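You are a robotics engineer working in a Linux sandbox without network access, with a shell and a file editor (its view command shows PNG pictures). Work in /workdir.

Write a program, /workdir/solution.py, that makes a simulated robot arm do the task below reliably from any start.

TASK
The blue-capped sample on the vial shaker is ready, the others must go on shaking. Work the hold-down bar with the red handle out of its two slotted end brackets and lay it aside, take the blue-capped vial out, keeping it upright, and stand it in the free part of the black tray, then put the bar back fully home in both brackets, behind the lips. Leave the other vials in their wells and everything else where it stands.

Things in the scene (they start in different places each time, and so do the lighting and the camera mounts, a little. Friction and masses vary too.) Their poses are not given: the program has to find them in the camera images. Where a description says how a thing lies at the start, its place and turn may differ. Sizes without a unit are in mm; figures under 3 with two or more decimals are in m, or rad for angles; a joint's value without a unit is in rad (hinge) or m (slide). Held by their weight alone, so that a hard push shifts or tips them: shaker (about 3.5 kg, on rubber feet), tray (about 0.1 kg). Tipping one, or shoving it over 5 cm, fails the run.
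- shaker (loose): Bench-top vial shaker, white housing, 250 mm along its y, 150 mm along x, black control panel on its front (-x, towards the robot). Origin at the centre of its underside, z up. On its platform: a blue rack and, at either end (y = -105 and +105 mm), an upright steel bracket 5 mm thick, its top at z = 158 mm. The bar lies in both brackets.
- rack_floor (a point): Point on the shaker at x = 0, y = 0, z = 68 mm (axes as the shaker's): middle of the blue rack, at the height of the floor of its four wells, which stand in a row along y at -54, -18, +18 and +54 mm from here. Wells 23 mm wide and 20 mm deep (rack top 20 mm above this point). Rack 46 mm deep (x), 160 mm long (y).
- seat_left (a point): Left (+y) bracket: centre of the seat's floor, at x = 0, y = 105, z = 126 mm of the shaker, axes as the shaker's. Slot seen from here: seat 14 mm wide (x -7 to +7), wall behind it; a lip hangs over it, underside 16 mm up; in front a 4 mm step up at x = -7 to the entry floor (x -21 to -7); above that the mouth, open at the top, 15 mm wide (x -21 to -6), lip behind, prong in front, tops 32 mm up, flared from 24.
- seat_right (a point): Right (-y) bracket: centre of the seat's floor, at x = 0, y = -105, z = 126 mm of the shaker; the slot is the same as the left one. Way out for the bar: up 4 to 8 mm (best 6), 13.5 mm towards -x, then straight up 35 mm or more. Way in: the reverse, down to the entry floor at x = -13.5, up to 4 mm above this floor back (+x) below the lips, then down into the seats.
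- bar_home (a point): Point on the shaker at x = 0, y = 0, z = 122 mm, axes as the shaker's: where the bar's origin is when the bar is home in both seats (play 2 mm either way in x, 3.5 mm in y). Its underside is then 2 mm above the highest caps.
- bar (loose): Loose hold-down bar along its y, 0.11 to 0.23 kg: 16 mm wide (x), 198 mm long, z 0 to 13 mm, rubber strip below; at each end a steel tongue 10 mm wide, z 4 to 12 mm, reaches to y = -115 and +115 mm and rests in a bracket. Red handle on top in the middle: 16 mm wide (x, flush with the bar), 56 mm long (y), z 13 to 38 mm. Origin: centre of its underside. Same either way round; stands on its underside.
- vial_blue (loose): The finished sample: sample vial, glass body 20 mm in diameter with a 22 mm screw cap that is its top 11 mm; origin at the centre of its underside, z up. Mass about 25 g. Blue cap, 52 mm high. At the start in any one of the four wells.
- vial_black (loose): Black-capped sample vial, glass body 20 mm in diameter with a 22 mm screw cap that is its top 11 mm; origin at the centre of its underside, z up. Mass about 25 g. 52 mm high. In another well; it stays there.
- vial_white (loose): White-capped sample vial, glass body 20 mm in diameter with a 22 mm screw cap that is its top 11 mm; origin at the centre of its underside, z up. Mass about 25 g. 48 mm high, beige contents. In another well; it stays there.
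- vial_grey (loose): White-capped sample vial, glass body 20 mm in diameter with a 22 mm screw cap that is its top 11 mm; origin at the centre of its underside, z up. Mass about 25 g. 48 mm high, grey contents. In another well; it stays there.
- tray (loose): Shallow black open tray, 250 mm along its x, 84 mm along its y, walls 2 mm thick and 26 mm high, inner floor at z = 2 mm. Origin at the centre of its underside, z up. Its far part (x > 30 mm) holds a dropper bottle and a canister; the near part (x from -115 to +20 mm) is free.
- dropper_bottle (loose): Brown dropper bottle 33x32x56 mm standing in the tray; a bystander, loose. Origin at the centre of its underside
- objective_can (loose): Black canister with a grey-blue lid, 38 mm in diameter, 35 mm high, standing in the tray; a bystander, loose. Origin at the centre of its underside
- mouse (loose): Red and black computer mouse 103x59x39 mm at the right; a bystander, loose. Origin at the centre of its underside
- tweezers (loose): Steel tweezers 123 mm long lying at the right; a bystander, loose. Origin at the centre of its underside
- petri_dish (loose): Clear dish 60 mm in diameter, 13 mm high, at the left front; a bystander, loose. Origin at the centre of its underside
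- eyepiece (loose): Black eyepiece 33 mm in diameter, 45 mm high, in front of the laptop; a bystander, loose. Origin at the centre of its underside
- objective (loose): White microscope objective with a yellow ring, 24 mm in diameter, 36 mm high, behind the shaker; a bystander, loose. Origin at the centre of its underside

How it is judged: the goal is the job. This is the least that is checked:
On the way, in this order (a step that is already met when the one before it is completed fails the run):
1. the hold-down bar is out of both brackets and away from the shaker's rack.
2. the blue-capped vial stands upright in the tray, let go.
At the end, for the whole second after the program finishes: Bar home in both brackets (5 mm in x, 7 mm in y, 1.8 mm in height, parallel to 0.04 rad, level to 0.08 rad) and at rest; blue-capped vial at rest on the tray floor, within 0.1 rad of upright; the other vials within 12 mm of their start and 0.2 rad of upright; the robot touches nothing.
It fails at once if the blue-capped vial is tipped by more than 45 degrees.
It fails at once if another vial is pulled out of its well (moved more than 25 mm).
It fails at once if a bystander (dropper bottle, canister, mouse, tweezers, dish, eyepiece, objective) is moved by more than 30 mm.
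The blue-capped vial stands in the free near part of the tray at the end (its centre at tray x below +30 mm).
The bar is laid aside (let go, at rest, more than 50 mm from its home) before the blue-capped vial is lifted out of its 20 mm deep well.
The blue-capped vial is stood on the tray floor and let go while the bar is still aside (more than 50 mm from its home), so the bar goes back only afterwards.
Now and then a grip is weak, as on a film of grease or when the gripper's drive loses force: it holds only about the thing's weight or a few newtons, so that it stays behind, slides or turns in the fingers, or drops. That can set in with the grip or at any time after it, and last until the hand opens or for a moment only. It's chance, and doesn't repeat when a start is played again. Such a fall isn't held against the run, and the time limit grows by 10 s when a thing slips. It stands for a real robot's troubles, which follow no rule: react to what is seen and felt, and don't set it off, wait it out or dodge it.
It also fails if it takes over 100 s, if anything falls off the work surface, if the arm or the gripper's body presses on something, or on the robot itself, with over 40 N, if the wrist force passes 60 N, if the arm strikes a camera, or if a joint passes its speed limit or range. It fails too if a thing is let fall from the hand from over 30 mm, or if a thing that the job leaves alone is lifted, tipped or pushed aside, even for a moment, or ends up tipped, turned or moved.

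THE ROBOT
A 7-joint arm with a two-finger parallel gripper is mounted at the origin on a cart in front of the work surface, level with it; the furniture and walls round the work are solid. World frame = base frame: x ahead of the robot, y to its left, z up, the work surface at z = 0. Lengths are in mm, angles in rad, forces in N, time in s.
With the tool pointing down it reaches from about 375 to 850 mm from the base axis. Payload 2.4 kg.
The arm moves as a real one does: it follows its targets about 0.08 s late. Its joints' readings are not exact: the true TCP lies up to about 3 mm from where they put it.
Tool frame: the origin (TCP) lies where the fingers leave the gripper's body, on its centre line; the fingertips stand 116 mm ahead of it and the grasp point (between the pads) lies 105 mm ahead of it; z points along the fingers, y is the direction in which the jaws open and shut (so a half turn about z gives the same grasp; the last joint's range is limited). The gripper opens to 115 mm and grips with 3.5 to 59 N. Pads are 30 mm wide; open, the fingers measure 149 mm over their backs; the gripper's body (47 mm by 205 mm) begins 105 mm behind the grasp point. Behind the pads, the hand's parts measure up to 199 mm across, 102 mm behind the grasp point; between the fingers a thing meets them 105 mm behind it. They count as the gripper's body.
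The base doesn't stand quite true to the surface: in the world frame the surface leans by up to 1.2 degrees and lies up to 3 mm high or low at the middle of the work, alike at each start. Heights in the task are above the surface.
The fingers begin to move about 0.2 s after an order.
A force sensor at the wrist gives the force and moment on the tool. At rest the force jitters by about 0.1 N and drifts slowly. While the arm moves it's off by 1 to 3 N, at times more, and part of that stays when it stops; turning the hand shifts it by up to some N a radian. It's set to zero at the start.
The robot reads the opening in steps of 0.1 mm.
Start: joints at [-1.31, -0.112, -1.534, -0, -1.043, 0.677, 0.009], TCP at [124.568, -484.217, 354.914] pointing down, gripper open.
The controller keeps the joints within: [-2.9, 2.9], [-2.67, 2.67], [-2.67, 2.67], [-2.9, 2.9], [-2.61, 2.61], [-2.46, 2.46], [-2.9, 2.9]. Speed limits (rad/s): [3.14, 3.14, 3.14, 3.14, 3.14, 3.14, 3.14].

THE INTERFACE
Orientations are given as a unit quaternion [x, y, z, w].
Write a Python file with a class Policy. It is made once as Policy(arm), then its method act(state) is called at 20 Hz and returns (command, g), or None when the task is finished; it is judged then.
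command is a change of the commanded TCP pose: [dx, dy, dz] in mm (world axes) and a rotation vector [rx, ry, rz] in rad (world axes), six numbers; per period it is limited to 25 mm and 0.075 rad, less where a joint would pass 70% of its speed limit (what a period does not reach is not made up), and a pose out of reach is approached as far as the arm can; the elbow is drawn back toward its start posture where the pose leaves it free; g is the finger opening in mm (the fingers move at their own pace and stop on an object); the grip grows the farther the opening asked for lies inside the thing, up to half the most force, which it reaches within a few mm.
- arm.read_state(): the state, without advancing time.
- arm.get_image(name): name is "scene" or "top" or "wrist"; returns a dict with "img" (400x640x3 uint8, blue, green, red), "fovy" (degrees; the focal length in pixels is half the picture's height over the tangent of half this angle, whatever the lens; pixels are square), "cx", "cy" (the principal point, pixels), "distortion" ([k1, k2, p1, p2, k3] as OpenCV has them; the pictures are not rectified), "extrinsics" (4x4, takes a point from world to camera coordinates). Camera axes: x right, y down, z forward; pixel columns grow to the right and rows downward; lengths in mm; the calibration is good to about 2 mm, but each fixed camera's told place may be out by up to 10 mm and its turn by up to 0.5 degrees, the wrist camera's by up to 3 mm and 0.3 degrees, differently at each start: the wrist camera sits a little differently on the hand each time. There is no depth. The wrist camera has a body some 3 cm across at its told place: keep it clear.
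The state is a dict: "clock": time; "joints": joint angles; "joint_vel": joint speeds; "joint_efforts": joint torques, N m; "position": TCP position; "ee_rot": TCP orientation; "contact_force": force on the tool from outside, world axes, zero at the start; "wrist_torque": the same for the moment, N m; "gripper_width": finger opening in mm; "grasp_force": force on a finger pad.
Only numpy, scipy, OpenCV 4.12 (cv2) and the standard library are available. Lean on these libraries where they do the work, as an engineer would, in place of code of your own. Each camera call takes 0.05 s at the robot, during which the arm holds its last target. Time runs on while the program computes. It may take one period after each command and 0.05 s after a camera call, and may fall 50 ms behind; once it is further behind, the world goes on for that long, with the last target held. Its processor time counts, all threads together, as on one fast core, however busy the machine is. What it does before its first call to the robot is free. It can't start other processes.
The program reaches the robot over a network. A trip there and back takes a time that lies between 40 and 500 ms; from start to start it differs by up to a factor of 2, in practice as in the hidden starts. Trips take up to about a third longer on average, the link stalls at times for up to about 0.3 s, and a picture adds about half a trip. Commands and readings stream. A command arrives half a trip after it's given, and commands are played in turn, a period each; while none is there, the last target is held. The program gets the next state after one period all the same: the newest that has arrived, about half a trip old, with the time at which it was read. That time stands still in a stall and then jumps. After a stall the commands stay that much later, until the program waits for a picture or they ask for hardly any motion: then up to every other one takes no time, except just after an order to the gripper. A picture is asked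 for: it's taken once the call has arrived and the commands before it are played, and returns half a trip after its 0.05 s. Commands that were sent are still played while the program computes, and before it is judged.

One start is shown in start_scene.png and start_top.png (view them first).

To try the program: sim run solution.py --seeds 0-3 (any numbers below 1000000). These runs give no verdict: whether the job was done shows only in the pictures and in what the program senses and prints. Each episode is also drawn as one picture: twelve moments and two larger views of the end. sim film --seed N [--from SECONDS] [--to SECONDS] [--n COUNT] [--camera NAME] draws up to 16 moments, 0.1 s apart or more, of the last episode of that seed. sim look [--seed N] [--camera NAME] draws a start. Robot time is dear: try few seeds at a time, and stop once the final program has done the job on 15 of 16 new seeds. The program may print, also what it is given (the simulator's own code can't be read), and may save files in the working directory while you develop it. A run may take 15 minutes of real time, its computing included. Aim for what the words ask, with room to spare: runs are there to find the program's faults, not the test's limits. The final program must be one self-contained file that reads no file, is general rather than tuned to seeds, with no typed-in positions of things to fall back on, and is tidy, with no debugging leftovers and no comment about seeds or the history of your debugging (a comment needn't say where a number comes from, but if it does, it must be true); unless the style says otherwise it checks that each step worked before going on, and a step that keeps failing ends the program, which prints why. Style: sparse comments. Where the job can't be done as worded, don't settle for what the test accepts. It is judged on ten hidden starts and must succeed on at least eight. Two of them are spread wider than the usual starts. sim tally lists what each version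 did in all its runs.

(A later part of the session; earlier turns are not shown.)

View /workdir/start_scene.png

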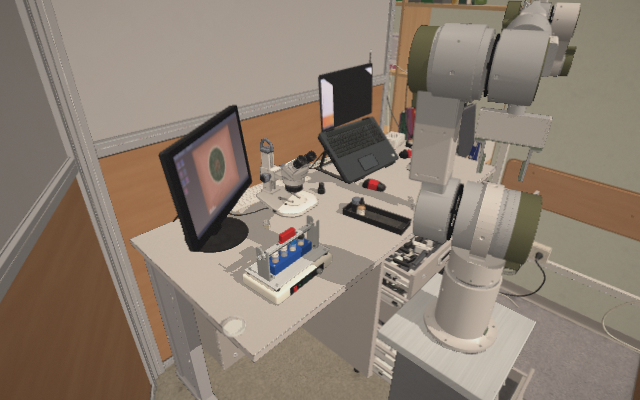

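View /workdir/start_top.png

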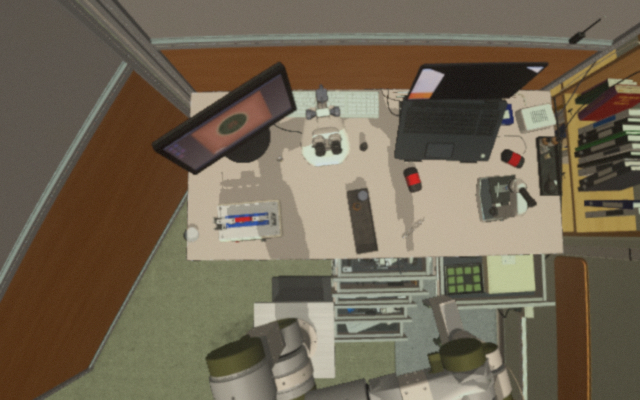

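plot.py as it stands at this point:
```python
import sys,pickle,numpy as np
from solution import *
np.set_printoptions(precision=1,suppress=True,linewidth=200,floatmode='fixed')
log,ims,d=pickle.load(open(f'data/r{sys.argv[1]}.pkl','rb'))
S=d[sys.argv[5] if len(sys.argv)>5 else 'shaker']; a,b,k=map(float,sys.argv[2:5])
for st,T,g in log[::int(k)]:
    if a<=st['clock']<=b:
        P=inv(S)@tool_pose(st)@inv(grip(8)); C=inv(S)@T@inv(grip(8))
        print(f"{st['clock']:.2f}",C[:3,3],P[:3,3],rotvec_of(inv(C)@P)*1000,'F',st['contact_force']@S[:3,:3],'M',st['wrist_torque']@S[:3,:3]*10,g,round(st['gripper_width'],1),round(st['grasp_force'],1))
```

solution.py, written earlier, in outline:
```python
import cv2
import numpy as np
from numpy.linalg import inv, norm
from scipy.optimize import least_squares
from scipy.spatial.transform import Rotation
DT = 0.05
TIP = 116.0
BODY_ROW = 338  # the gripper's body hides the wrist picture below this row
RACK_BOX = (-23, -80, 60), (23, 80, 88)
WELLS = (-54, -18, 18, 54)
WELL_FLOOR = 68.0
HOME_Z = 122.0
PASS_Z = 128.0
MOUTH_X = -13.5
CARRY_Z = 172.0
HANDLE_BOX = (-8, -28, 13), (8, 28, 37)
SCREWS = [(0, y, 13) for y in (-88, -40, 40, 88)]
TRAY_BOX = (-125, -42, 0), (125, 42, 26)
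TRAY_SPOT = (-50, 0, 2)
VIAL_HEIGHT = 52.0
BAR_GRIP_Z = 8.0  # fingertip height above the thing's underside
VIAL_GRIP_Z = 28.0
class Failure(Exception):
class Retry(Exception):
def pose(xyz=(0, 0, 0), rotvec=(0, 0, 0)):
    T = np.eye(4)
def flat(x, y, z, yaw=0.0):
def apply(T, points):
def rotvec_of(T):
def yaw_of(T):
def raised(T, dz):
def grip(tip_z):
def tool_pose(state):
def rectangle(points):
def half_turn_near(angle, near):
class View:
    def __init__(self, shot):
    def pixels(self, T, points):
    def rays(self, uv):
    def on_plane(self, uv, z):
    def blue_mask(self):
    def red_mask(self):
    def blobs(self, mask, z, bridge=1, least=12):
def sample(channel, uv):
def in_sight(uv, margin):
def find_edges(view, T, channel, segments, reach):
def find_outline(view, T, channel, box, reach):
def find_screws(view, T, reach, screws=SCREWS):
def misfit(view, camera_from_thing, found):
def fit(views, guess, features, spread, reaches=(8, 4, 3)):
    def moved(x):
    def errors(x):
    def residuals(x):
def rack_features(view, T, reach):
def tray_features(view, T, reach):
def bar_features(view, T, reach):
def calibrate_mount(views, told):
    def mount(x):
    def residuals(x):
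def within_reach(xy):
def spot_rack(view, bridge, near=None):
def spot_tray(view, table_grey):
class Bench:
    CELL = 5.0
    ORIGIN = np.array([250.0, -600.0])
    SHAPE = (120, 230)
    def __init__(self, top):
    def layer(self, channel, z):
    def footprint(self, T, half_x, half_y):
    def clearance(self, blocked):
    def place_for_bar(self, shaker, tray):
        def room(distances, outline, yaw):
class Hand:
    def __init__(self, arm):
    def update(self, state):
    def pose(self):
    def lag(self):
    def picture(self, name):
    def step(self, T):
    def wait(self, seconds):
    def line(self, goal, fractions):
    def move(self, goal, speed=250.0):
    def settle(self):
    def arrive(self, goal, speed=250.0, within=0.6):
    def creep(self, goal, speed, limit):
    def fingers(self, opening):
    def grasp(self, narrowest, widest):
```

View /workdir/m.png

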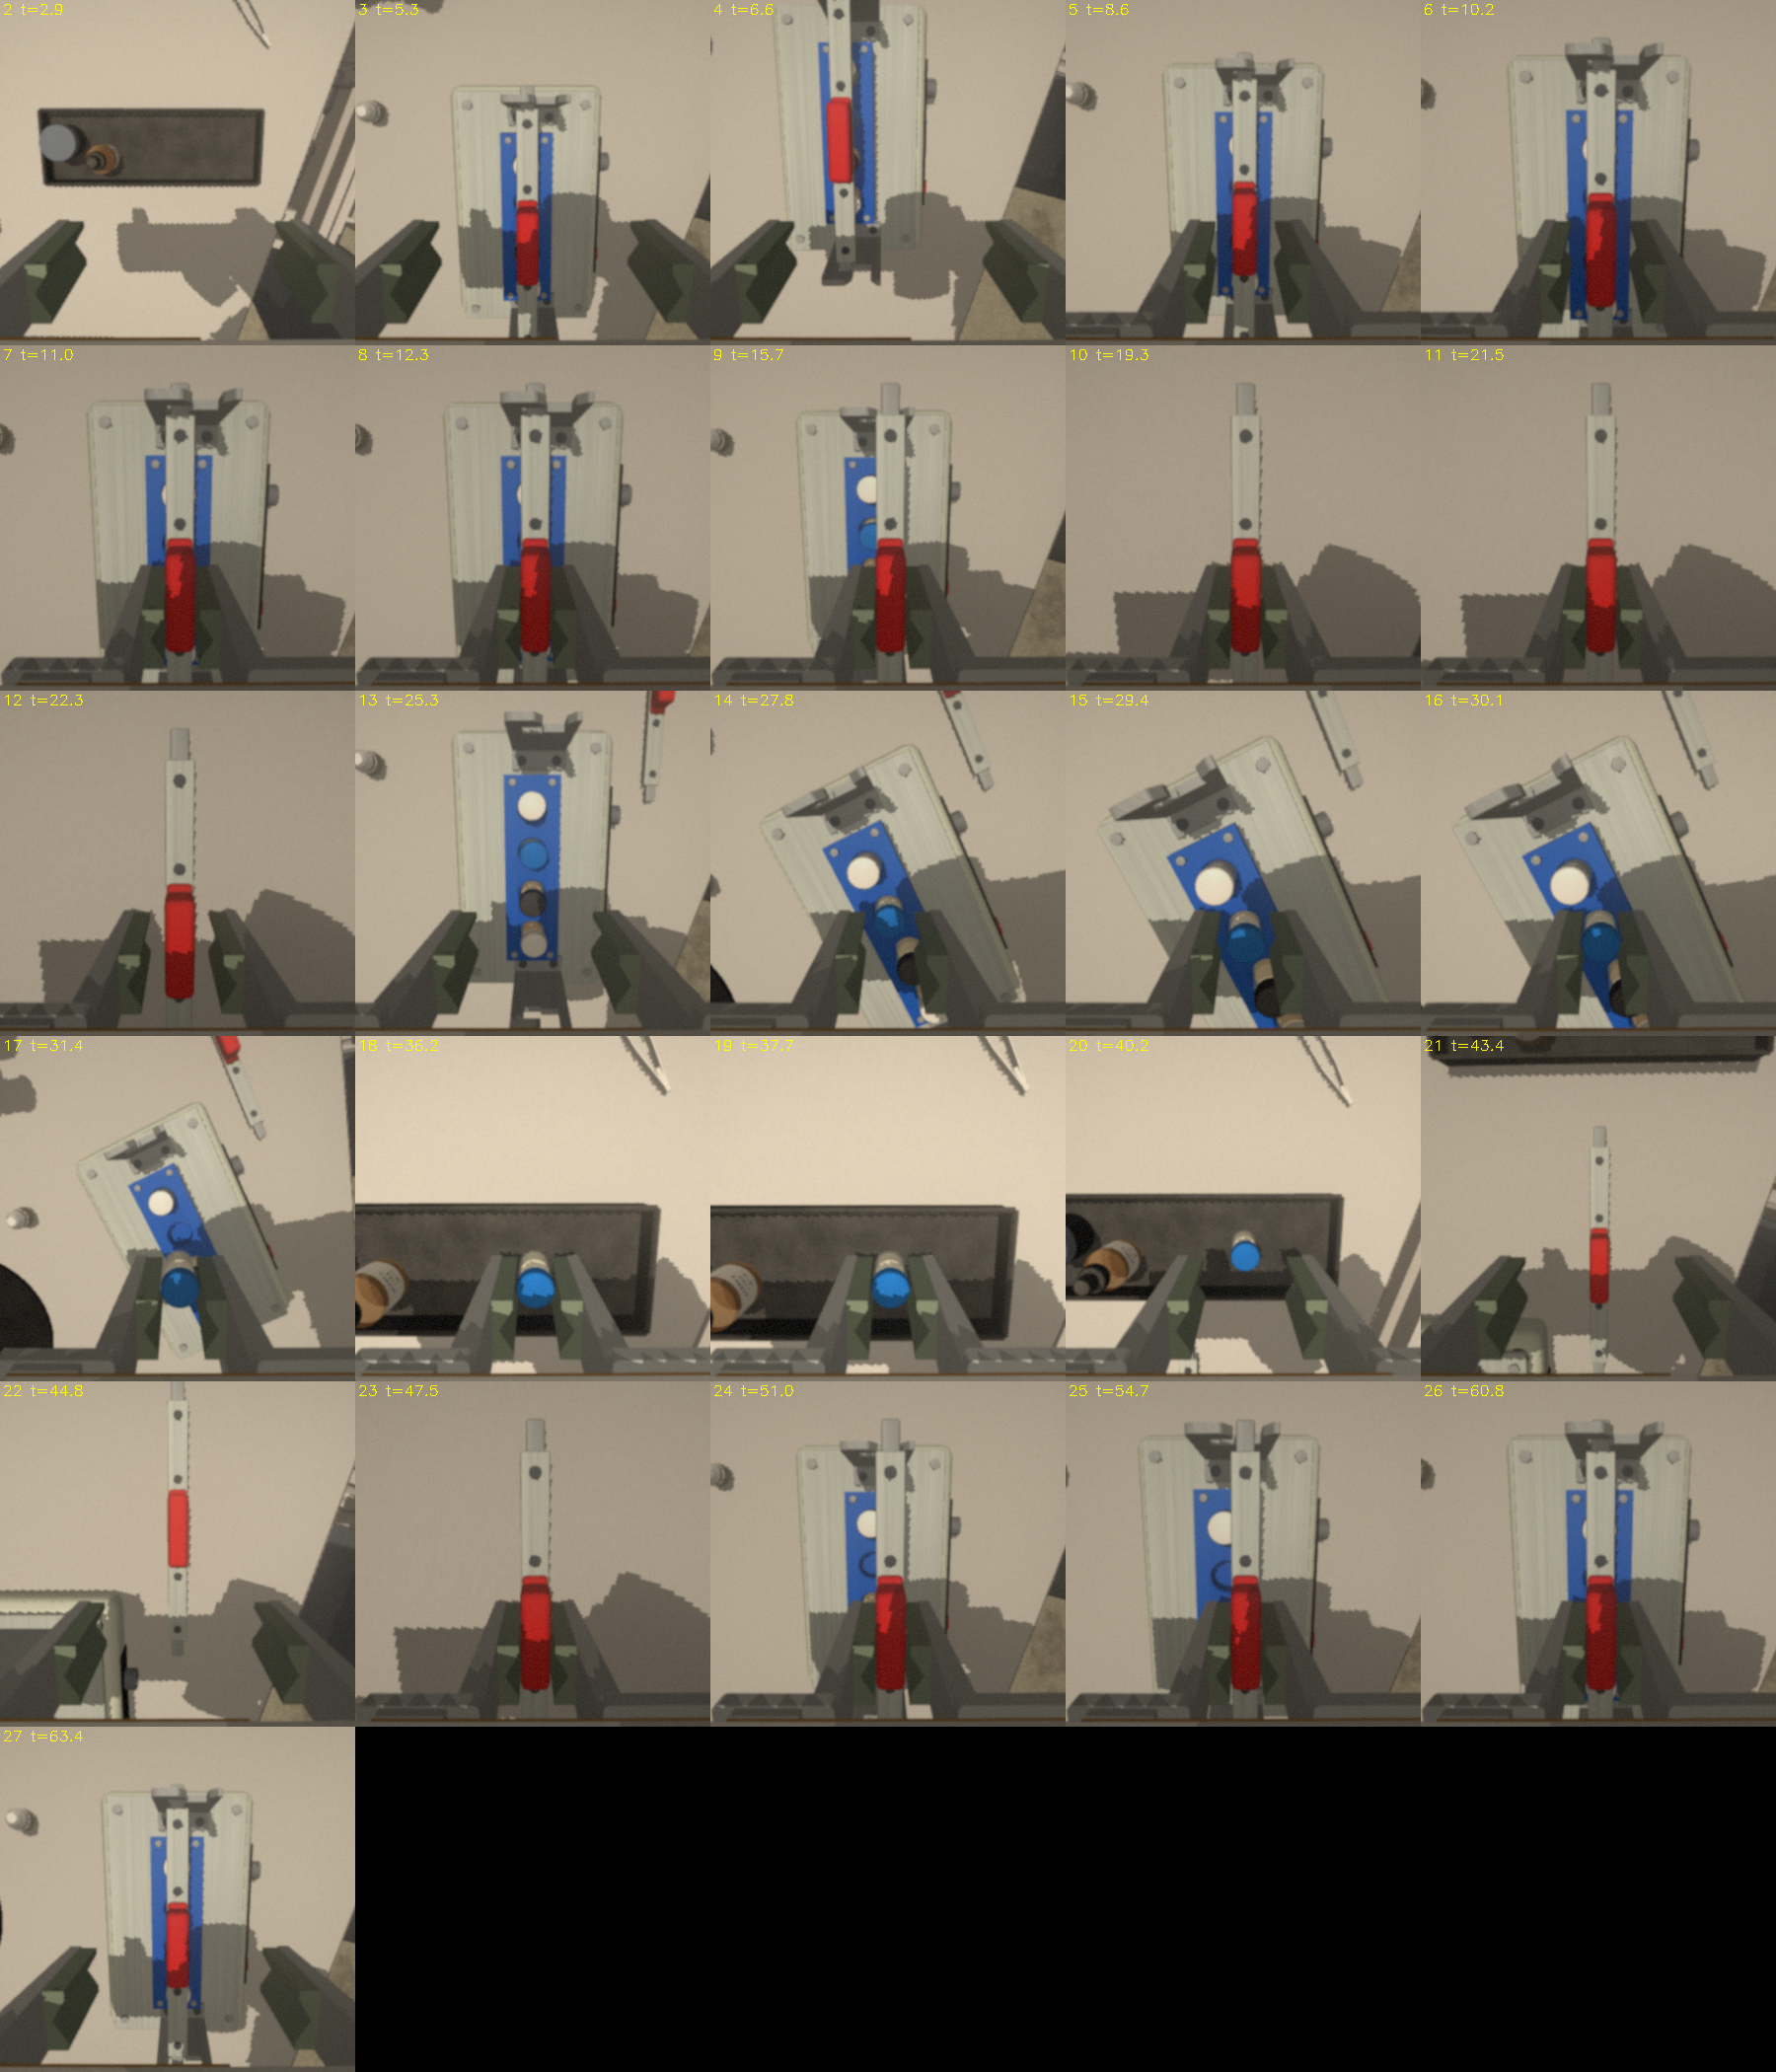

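```bash
cd /workdir; cat > load.py <<'E'
from solution import *
import pickle
np.set_printoptions(precision=3,suppress=True,linewidth=200)
def load(i):
    log,ims,d=pickle.load(open(f'data/r{i}.pkl','rb'))
    def V(k):
        v=View(ims[k]); v.tool=v.cam@inv(d['told_mount']); v.cam=v.tool@d['mount']; v.opening=ims[k]['st']['gripper_width']; return v
    return log,ims,d,V
E
cat > t4.py <<'E'
from load import *
log,ims,d,V=load(2233997)
print(log[0][0]['position'],log[0][0]['joints'],log[0][0]['ee_rot'])
for st,T,g in log:
    if 2.55<st['clock']<2.9: print(st['position']-T[:3,3], rotvec_of(tool_pose(st)@inv(T)))
S=d['shaker']; S0=flat(*S[:3,3],yaw_of(S))
for idx in ([3],[4],[5],[13],[27],[3,4],[3,13],[4,13],[3,5,13,27],[3,4,5,13,27]):
    T,a=fit([V(i) for i in idx],S0,rack_features,(8,8,6,.03,.008,.04),(5,3,3)); print(idx,(inv(S0)@T)[:3,3],rotvec_of(inv(S0)@T),a)
sc=lambda v,T,r:[(find_screws(v,T,r+2),2.,False)]
for idx in ([3],[4],[3,4],[3,4,5]):
    T,a=fit([V(i) for i in idx],S0@flat(0,0,122),sc,(8,8,6,.03,.002,.04),(5,3,3)); print(idx,(inv(S0)@T)[:3,3],rotvec_of(inv(S0)@T),a)
O=[]
for i in (3,4,13):
    v=V(i); k=4; o=cv2.resize(ims[i]['img'][:340,240:400],None,fx=k,fy=k,interpolation=cv2.INTER_CUBIC)
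    P,m,n=find_outline(v,S,v.blue,RACK_BOX,3)
    for u,c in ((v.pixels(S,P),(0,0,255)),(v.pixels(v.cam,np.c_[m,np.ones(len(m))]),(0,255,0))):
        for p in (u-[240,0]+.5)*k-.5: cv2.circle(o,tuple(np.int32(p.round())),1,c,-1)
    O.append(o)
cv2.imwrite('m.png',np.hstack(O))
E
python3 t4.py
```

View /workdir/m.png

```text
[ 124.885 -483.264  351.849] [-1.31  -0.106 -1.534  0.001 -1.046  0.677  0.009] [ 0.613  0.79   0.003 -0.003]
[-0.648 -0.699  3.227] [-0.008 -0.001 -0.   ]
[-0.553 -0.74   3.238] [-0.009 -0.001 -0.   ]
[-0.651 -0.902  3.248] [-0.009 -0.001 -0.   ]
[-0.335 -0.995  0.267] [-0. -0.  0.]
[3] [-1.508  0.656 -1.087] [-0.     0.001  0.001] [80.]
[4] [-1.201  0.998  0.756] [0.006 0.001 0.001] [80.]
[5] [-1.183  0.259 -0.014] [ 0.    -0.002  0.001] [81.]
[13] [-1.104  0.568 -0.455] [ 0.002 -0.002  0.   ] [98.]
[27] [-1.293  0.114  0.553] [ 0. -0.  0.] [82.]
[3, 4] [-0.032 -0.1    0.039] [-0.01  -0.015 -0.   ] [80.5]
[3, 13] [-1.226  0.989 -0.828] [ 0.008 -0.001  0.   ] [89.]
[4, 13] [-0.055  0.836 -0.581] [ 0.006 -0.014  0.   ] [89.]
[3, 5, 13, 27] [-1.147  1.237 -0.978] [ 0.012 -0.002  0.   ] [85.]
[3, 4, 5, 13, 27] [ 0.037  0.966 -0.697] [ 0.008 -0.016  0.   ] [84.4]
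[3] [ -2.201  -0.19  123.369] [ 0.026 -0.    -0.002] [6.]
[4] [ -1.987  -0.014 121.339] [-0.    -0.    -0.002] [8.]
[3, 4] [ -2.115  -0.123 121.776] [ 0.011 -0.    -0.001] [7.]
[3, 4, 5] [ -2.15   -0.1   122.329] [ 0.016 -0.    -0.001] [6.667]
```

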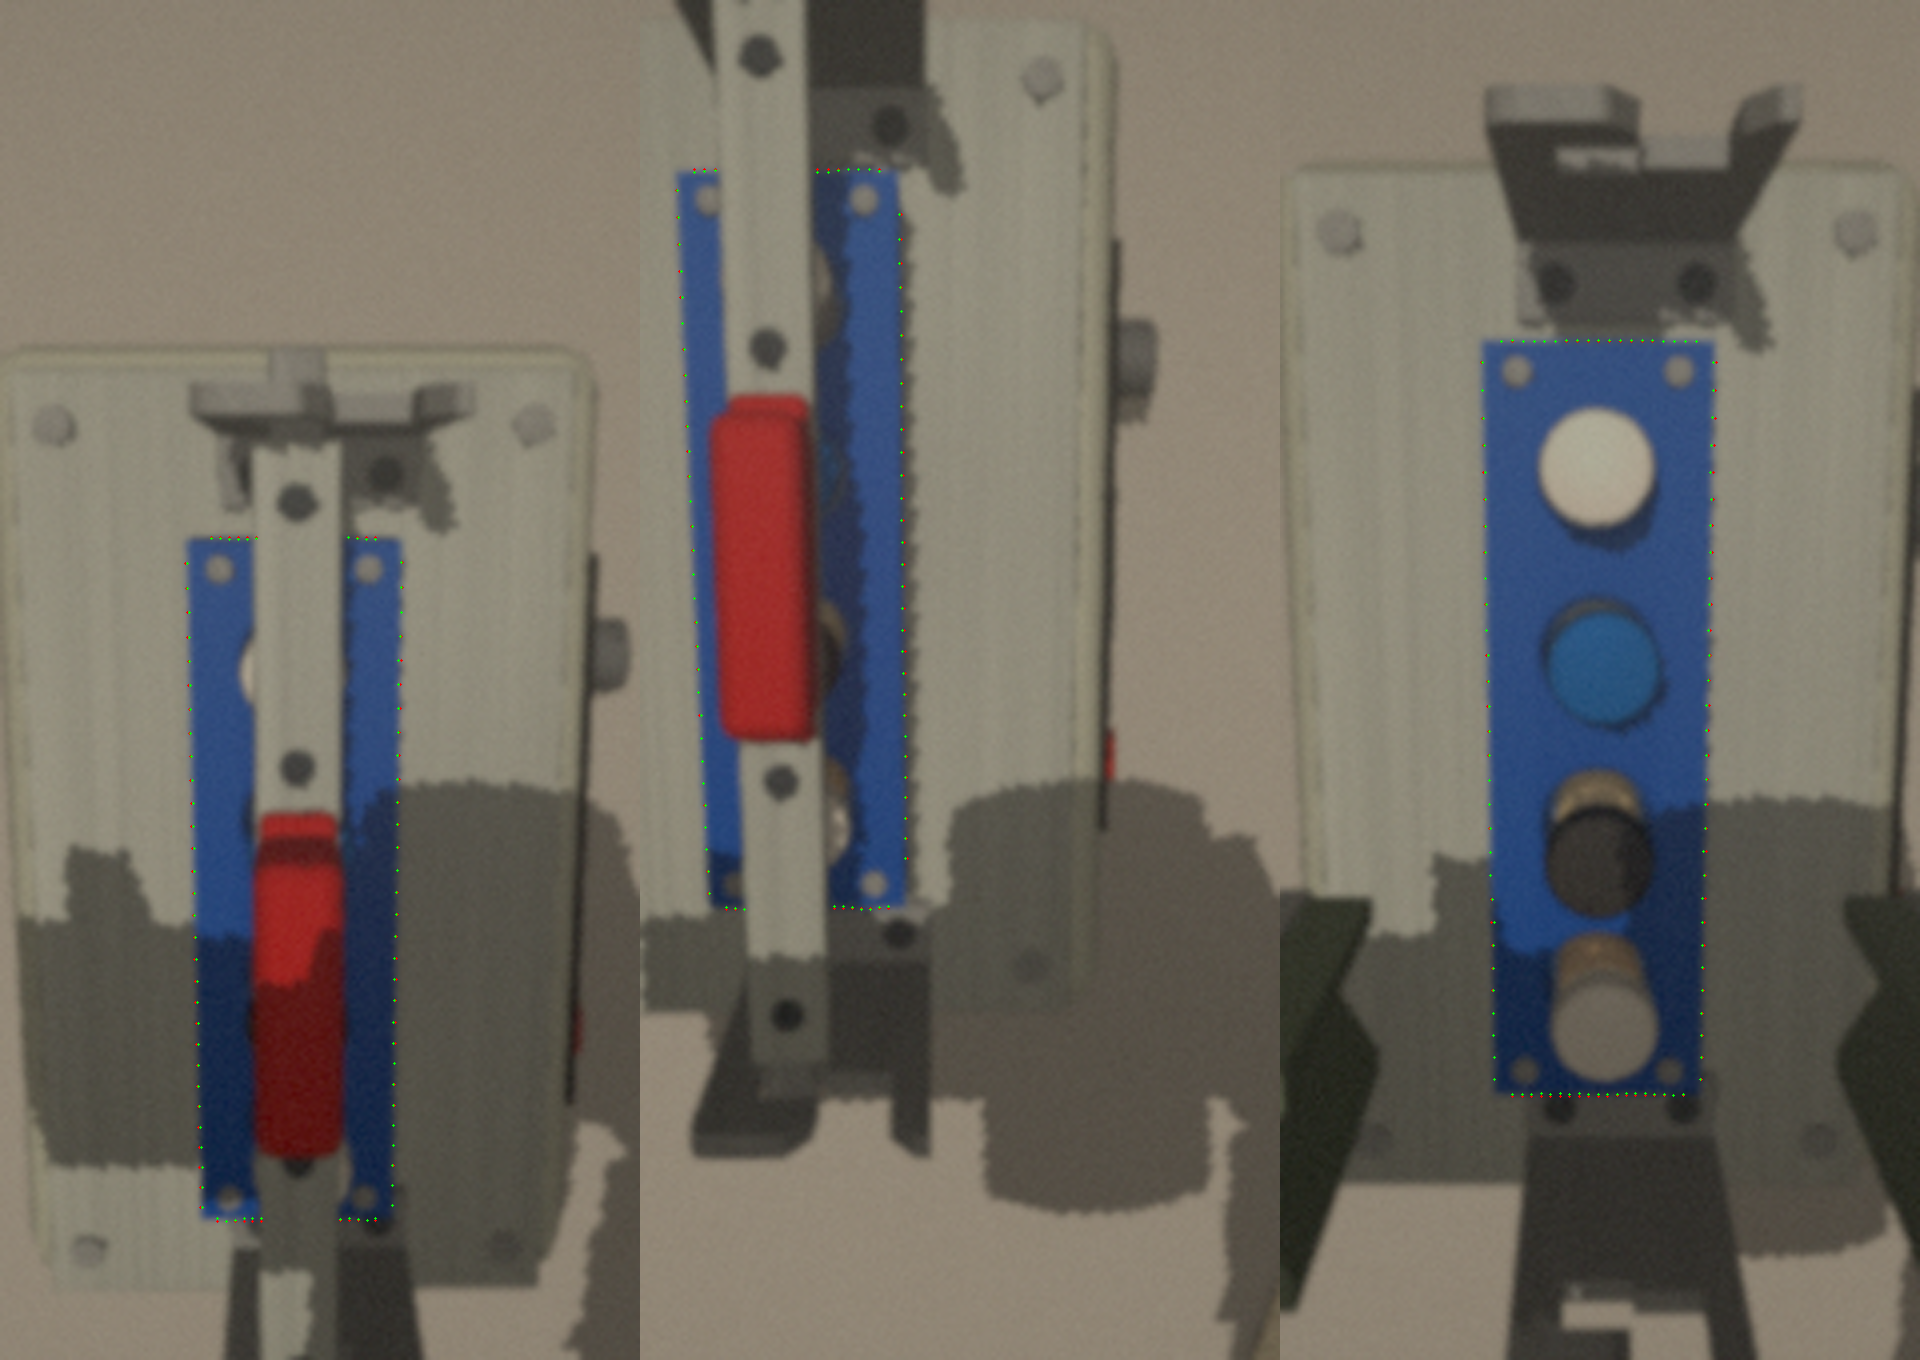

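```bash
cd /workdir; cat > t5.py <<'E'
from load import *
log,ims,d,V=load(2233997)
def held(v,T,r):
    seg=[((-5,-28,13),(5,-28,13)),((5,28,36),(-5,28,36))]
    return [(find_screws(v,T,r+2,SCREWS[:2]),2.,False),(find_edges(v,T,v.red,seg,r),.7,True)]
for i in (6,7,8,9,10,11,12,23,24,25,26):
    v=V(i); B=v.tool@inv(grip(8))
    print(i,[misfit(v,inv(v.cam)@B,f[0]).round(1) for f in held(v,B,5)],end=' ')
    T,a=fit([v],B,held,(1,4,8,.03,.002,.01)); print((inv(B)@T)[:3,3],rotvec_of(inv(B)@T),a)
for i in (13,16,17,18,20):
    v=V(i); print(i, ims[i]['img'][255,320], ims[i]['img'][130,300])
cv2.imwrite('m.png',np.hstack([cv2.resize(ims[i]['img'][20:345,260:390],None,fx=4,fy=4,interpolation=cv2.INTER_CUBIC) for i in (7,10,18)]))
E
python3 t5.py; python3 plot.py 2233997 36 39.5 2 tray
```

View /workdir/m.png

```text
6 [array([-0.3,  0.7, -0.2,  0.9]), array([-0.8, -0.5, -0.5, -0.5, -0.7])] [-0.072 -0.279 -0.055] [ 0.01   0.    -0.001] [4. 5.]
7 [array([-0.2,  0.8, -0.1,  1. ]), array([-0.6, -0.2, -0.2, -0.2, -0.7])] [-0.039 -0.311 -0.062] [ 0.01  -0.    -0.001] [4. 5.]
8 [array([-0.3,  0. , -0.5,  1.2]), array([-0.6, -0.2, -0.3, -0.2, -0.6])] [-0.361 -0.045 -1.776] [ 0.012 -0.     0.002] [4. 5.]
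9 [array([-0.3,  0.6, -0.3,  1.1]), array([-0.4, -0.3, -0.2, -0.2, -0.7])] [-0.24  -0.296 -0.397] [ 0.011 -0.     0.001] [4. 5.]
10 [array([-0.2,  0.1, -0.2,  1.1]), array([-0.5, -0.2, -0.2, -0.2, -0.5])] [-0.158 -0.107 -1.361] [ 0.011 -0.     0.   ] [4. 5.]
11 [array([-0.1,  0.3, -0.2,  1.2]), array([-0.6, -0.5, -0.4, -0.4, -0.7])] [-0.138 -0.225 -1.057] [ 0.011 -0.     0.   ] [4. 5.]
12 [array([0.4, 0.8, 0.3, 1. ]), array([-1. , -0.7, -0.7, -0.7, -1.1])] [ 0.109 -0.34   0.216] [0.01  0.    0.001] [4. 5.]
23 [array([-0.1, -0.3,  0. , -0. ]), array([-2.1, -1.7, -1.7, -1.8, -2.2])] [0.057 0.223 0.22 ] [ 0.009  0.    -0.001] [4. 5.]
24 [array([-0.1, -0.1, -0.1, -0.3]), array([-2.2, -1.8, -1.7, -1.7, -2.1])] [-0.025  0.169  1.138] [ 0.009  0.    -0.   ] [4. 5.]
25 [array([ 0.1, -0.4, -0.1, -0.1]), array([-2.2, -1.8, -1.8, -1.8, -2. ])] [-0.085  0.262  0.08 ] [ 0.01  -0.     0.001] [4. 5.]
26 [array([ 0.1, -0.3, -0.2,  0. ]), array([-1.5, -1.7, -1.7, -1.7, -2.1])] [-0.153  0.221  0.104] [ 0.01  -0.     0.002] [4. 5.]
13 [ 86  98 106] [126  81  53]
16 [69 43 14] [118 134 137]
17 [77 52 23] [80 90 91]
18 [151  98  36] [143 163 174]
20 [24 23 20] [136 155 167]
36.24 [-49.9  -0.1  29.2] [-49.7  -0.4  29.9] [-0.9 -0.5  0.6] F [0.1 0.1 0.1] M [ 0.2 -0.2  0.1] 1 21.0 29.5
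36.34 [-49.9  -0.0  28.4] [-49.8  -0.2  29.8] [-0.6 -0.2  0.6] F [ 0.0  0.1 -0.2] M [ 0.4 -0.0  0.1] 1 21.0 29.5
36.44 [-50.0  -0.0  27.7] [-49.7  -0.3  29.9] [-0.8 -0.4  0.6] F [-0.1 -0.0  0.0] M [ 0.3 -0.1 -0.0] 1 21.0 29.5
36.54 [-50.0  -0.0  26.9] [-49.6  -0.5  29.8] [-1.2 -0.7  0.6] F [0.1 0.4 0.0] M [ 0.2 -0.1 -0.0] 1 21.0 29.5
36.64 [-50.0  -0.0  26.1] [-49.7  -0.4  29.4] [-1.5 -1.0  0.6] F [-0.1  0.0  0.0] M [ 0.3 -0.0 -0.1] 1 21.0 29.5
36.74 [-50.0  -0.0  25.3] [-50.0  -0.1  28.8] [-1.3 -0.8  0.6] F [ 0.2  0.0 -0.0] M [ 0.3  0.0 -0.0] 1 21.0 29.5
36.84 [-50.0  -0.0  24.6] [-50.0  -0.1  28.4] [-1.6 -1.0  0.6] F [ 0.0 -0.0 -0.3] M [ 0.2 -0.1 -0.1] 1 21.0 29.5
36.94 [-50.0  -0.0  23.8] [-49.8  -0.3  27.4] [-1.9 -1.3  0.6] F [0.1 0.3 0.1] M [ 0.2 -0.2  0.0] 1 21.0 29.5
37.04 [-50.0  -0.0  23.0] [-50.0  -0.0  25.8] [-1.1 -0.6  0.6] F [-0.2 -0.2  0.0] M [ 0.2  0.0 -0.0] 1 21.0 29.5
37.14 [-49.7  -0.6  25.7] [-49.7  -0.6  25.7] [ 0.0 -0.0 -0.0] F [-0.8  0.5  7.1] M [ 1.2  2.6 -0.0] 1 21.0 29.5
37.24 [-49.7  -0.6  25.7] [-49.6  -1.0  25.6] [-0.3  0.0 -0.1] F [-1.6  0.6 11.2] M [ 1.8  4.3 -0.1] 1 21.0 29.5
37.34 [-49.7  -0.6  25.7] [-49.6  -1.0  25.6] [-0.3  0.0  0.2] F [-1.6  0.9 11.6] M [ 1.8  4.5 -0.0] 1 21.0 29.5
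37.44 [-49.7  -0.6  25.7] [-49.6  -1.0  25.6] [-0.3  0.0  0.2] F [-1.7  0.8 11.6] M [ 1.9  4.5 -0.1] 1 21.0 29.5
37.54 [-49.7  -0.6  25.7] [-49.6  -1.0  25.6] [-0.4  0.0  0.3] F [-1.6  0.7 11.5] M [ 1.8  4.6 -0.0] 50 21.0 29.5
37.83 [-49.7  -0.6  25.7] [-49.6  -1.0  25.6] [-0.3  0.0  0.2] F [-1.7  0.6 11.7] M [ 1.9  4.6 -0.0] 50 21.0 29.5
37.93 [-49.7  -0.6  25.7] [-49.6  -1.0  25.6] [-0.3  0.1  0.3] F [-1.6  0.7 11.6] M [ 1.9  4.5 -0.0] 50 21.0 29.5
38.03 [-49.7  -0.6  25.7] [-49.6  -1.0  25.6] [-0.3  0.1  0.3] F [-1.7  0.6 11.4] M [ 1.8  4.6 -0.1] 50 21.2 16.5
38.13 [-49.7  -0.6  25.7] [-50.5   0.7  23.6] [2.8 1.8 0.3] F [-0.5  1.2 -0.5] M [ 1.6  0.5 -0.0] 50 29.6 0.0
38.23 [-49.7  -0.6  25.7] [-49.2  -1.1  24.9] [-0.9 -1.0  0.3] F [ 1.4 -1.0  0.6] M [-0.7 -0.7 -0.1] 50 41.5 0.0
38.33 [-49.7  -0.6  25.7] [-50.3   0.2  23.7] [1.9 1.1 0.2] F [ 0.1 -0.1 -0.2] M [ 0.4  0.2 -0.1] 50 48.9 0.0
38.43 [-49.7  -0.6  25.7] [-49.3  -0.8  24.7] [-0.5 -0.8  0.4] F [ 1.0 -0.1  1.0] M [-0.4 -0.8 -0.1] 50 49.9 0.0
38.53 [-49.7  -0.7  28.3] [-50.2   0.1  23.9] [1.6 1.0 0.2] F [ 0.2  0.2 -0.4] M [0.4 0.3 0.0] 50 50.0 0.0
38.63 [-49.5  -0.8  44.7] [-49.5  -0.7  24.8] [-0.2 -0.5  0.3] F [0.7 0.1 0.2] M [ 0.0 -0.3 -0.1] 50 50.0 0.0
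38.73 [-49.4  -0.9  66.7] [-50.0   0.0  25.7] [ 0.3 -0.3  0.2] F [ 1.0 -0.5 -0.9] M [-0.6 -0.9 -0.0] 50 50.0 0.0
38.83 [-49.2  -1.0  83.1] [-53.3   3.9  37.3] [8.9 7.0 0.1] F [-1.1  0.8 -2.2] M [1.4 1.0 0.0] 50 50.0 0.0
38.93 [-49.2  -1.1  85.7] [-49.0  -1.0  63.9] [-1.4 -1.5  0.4] F [0.1 1.5 0.1] M [-0.1 -0.4  0.0] 50 50.0 0.0
39.03 [-49.2  -1.1  85.7] [-46.2  -4.3  85.7] [-8.9 -7.8  0.6] F [-0.3  2.1  2.5] M [ 0.2 -0.1 -0.1] 50 50.0 0.0
39.13 [-49.2  -1.1  85.7] [-46.6  -3.9  89.9] [-7.8 -6.9  0.5] F [-0.1 -0.4  0.8] M [-0.3 -0.5  0.0] 50 50.0 0.0
39.23 [-49.2  -1.1  85.7] [-49.0  -1.0  88.1] [-1.2 -1.6  0.4] F [-0.7  2.0 -0.7] M [ 1.4  0.9 -0.0] 50 50.0 0.0
39.33 [-49.2  -1.1  85.7] [-47.8  -2.4  89.5] [-4.4 -4.1  0.5] F [-0.0  1.2  0.5] M [-0.1 -0.2  0.0] 50 50.0 0.0
39.43 [-49.2  -1.1  85.7] [-48.6  -1.5  87.9] [-1.8 -2.1  0.4] F [ 0.2  0.3 -0.3] M [ 0.3 -0.2  0.0] 50 50.0 0.0
```

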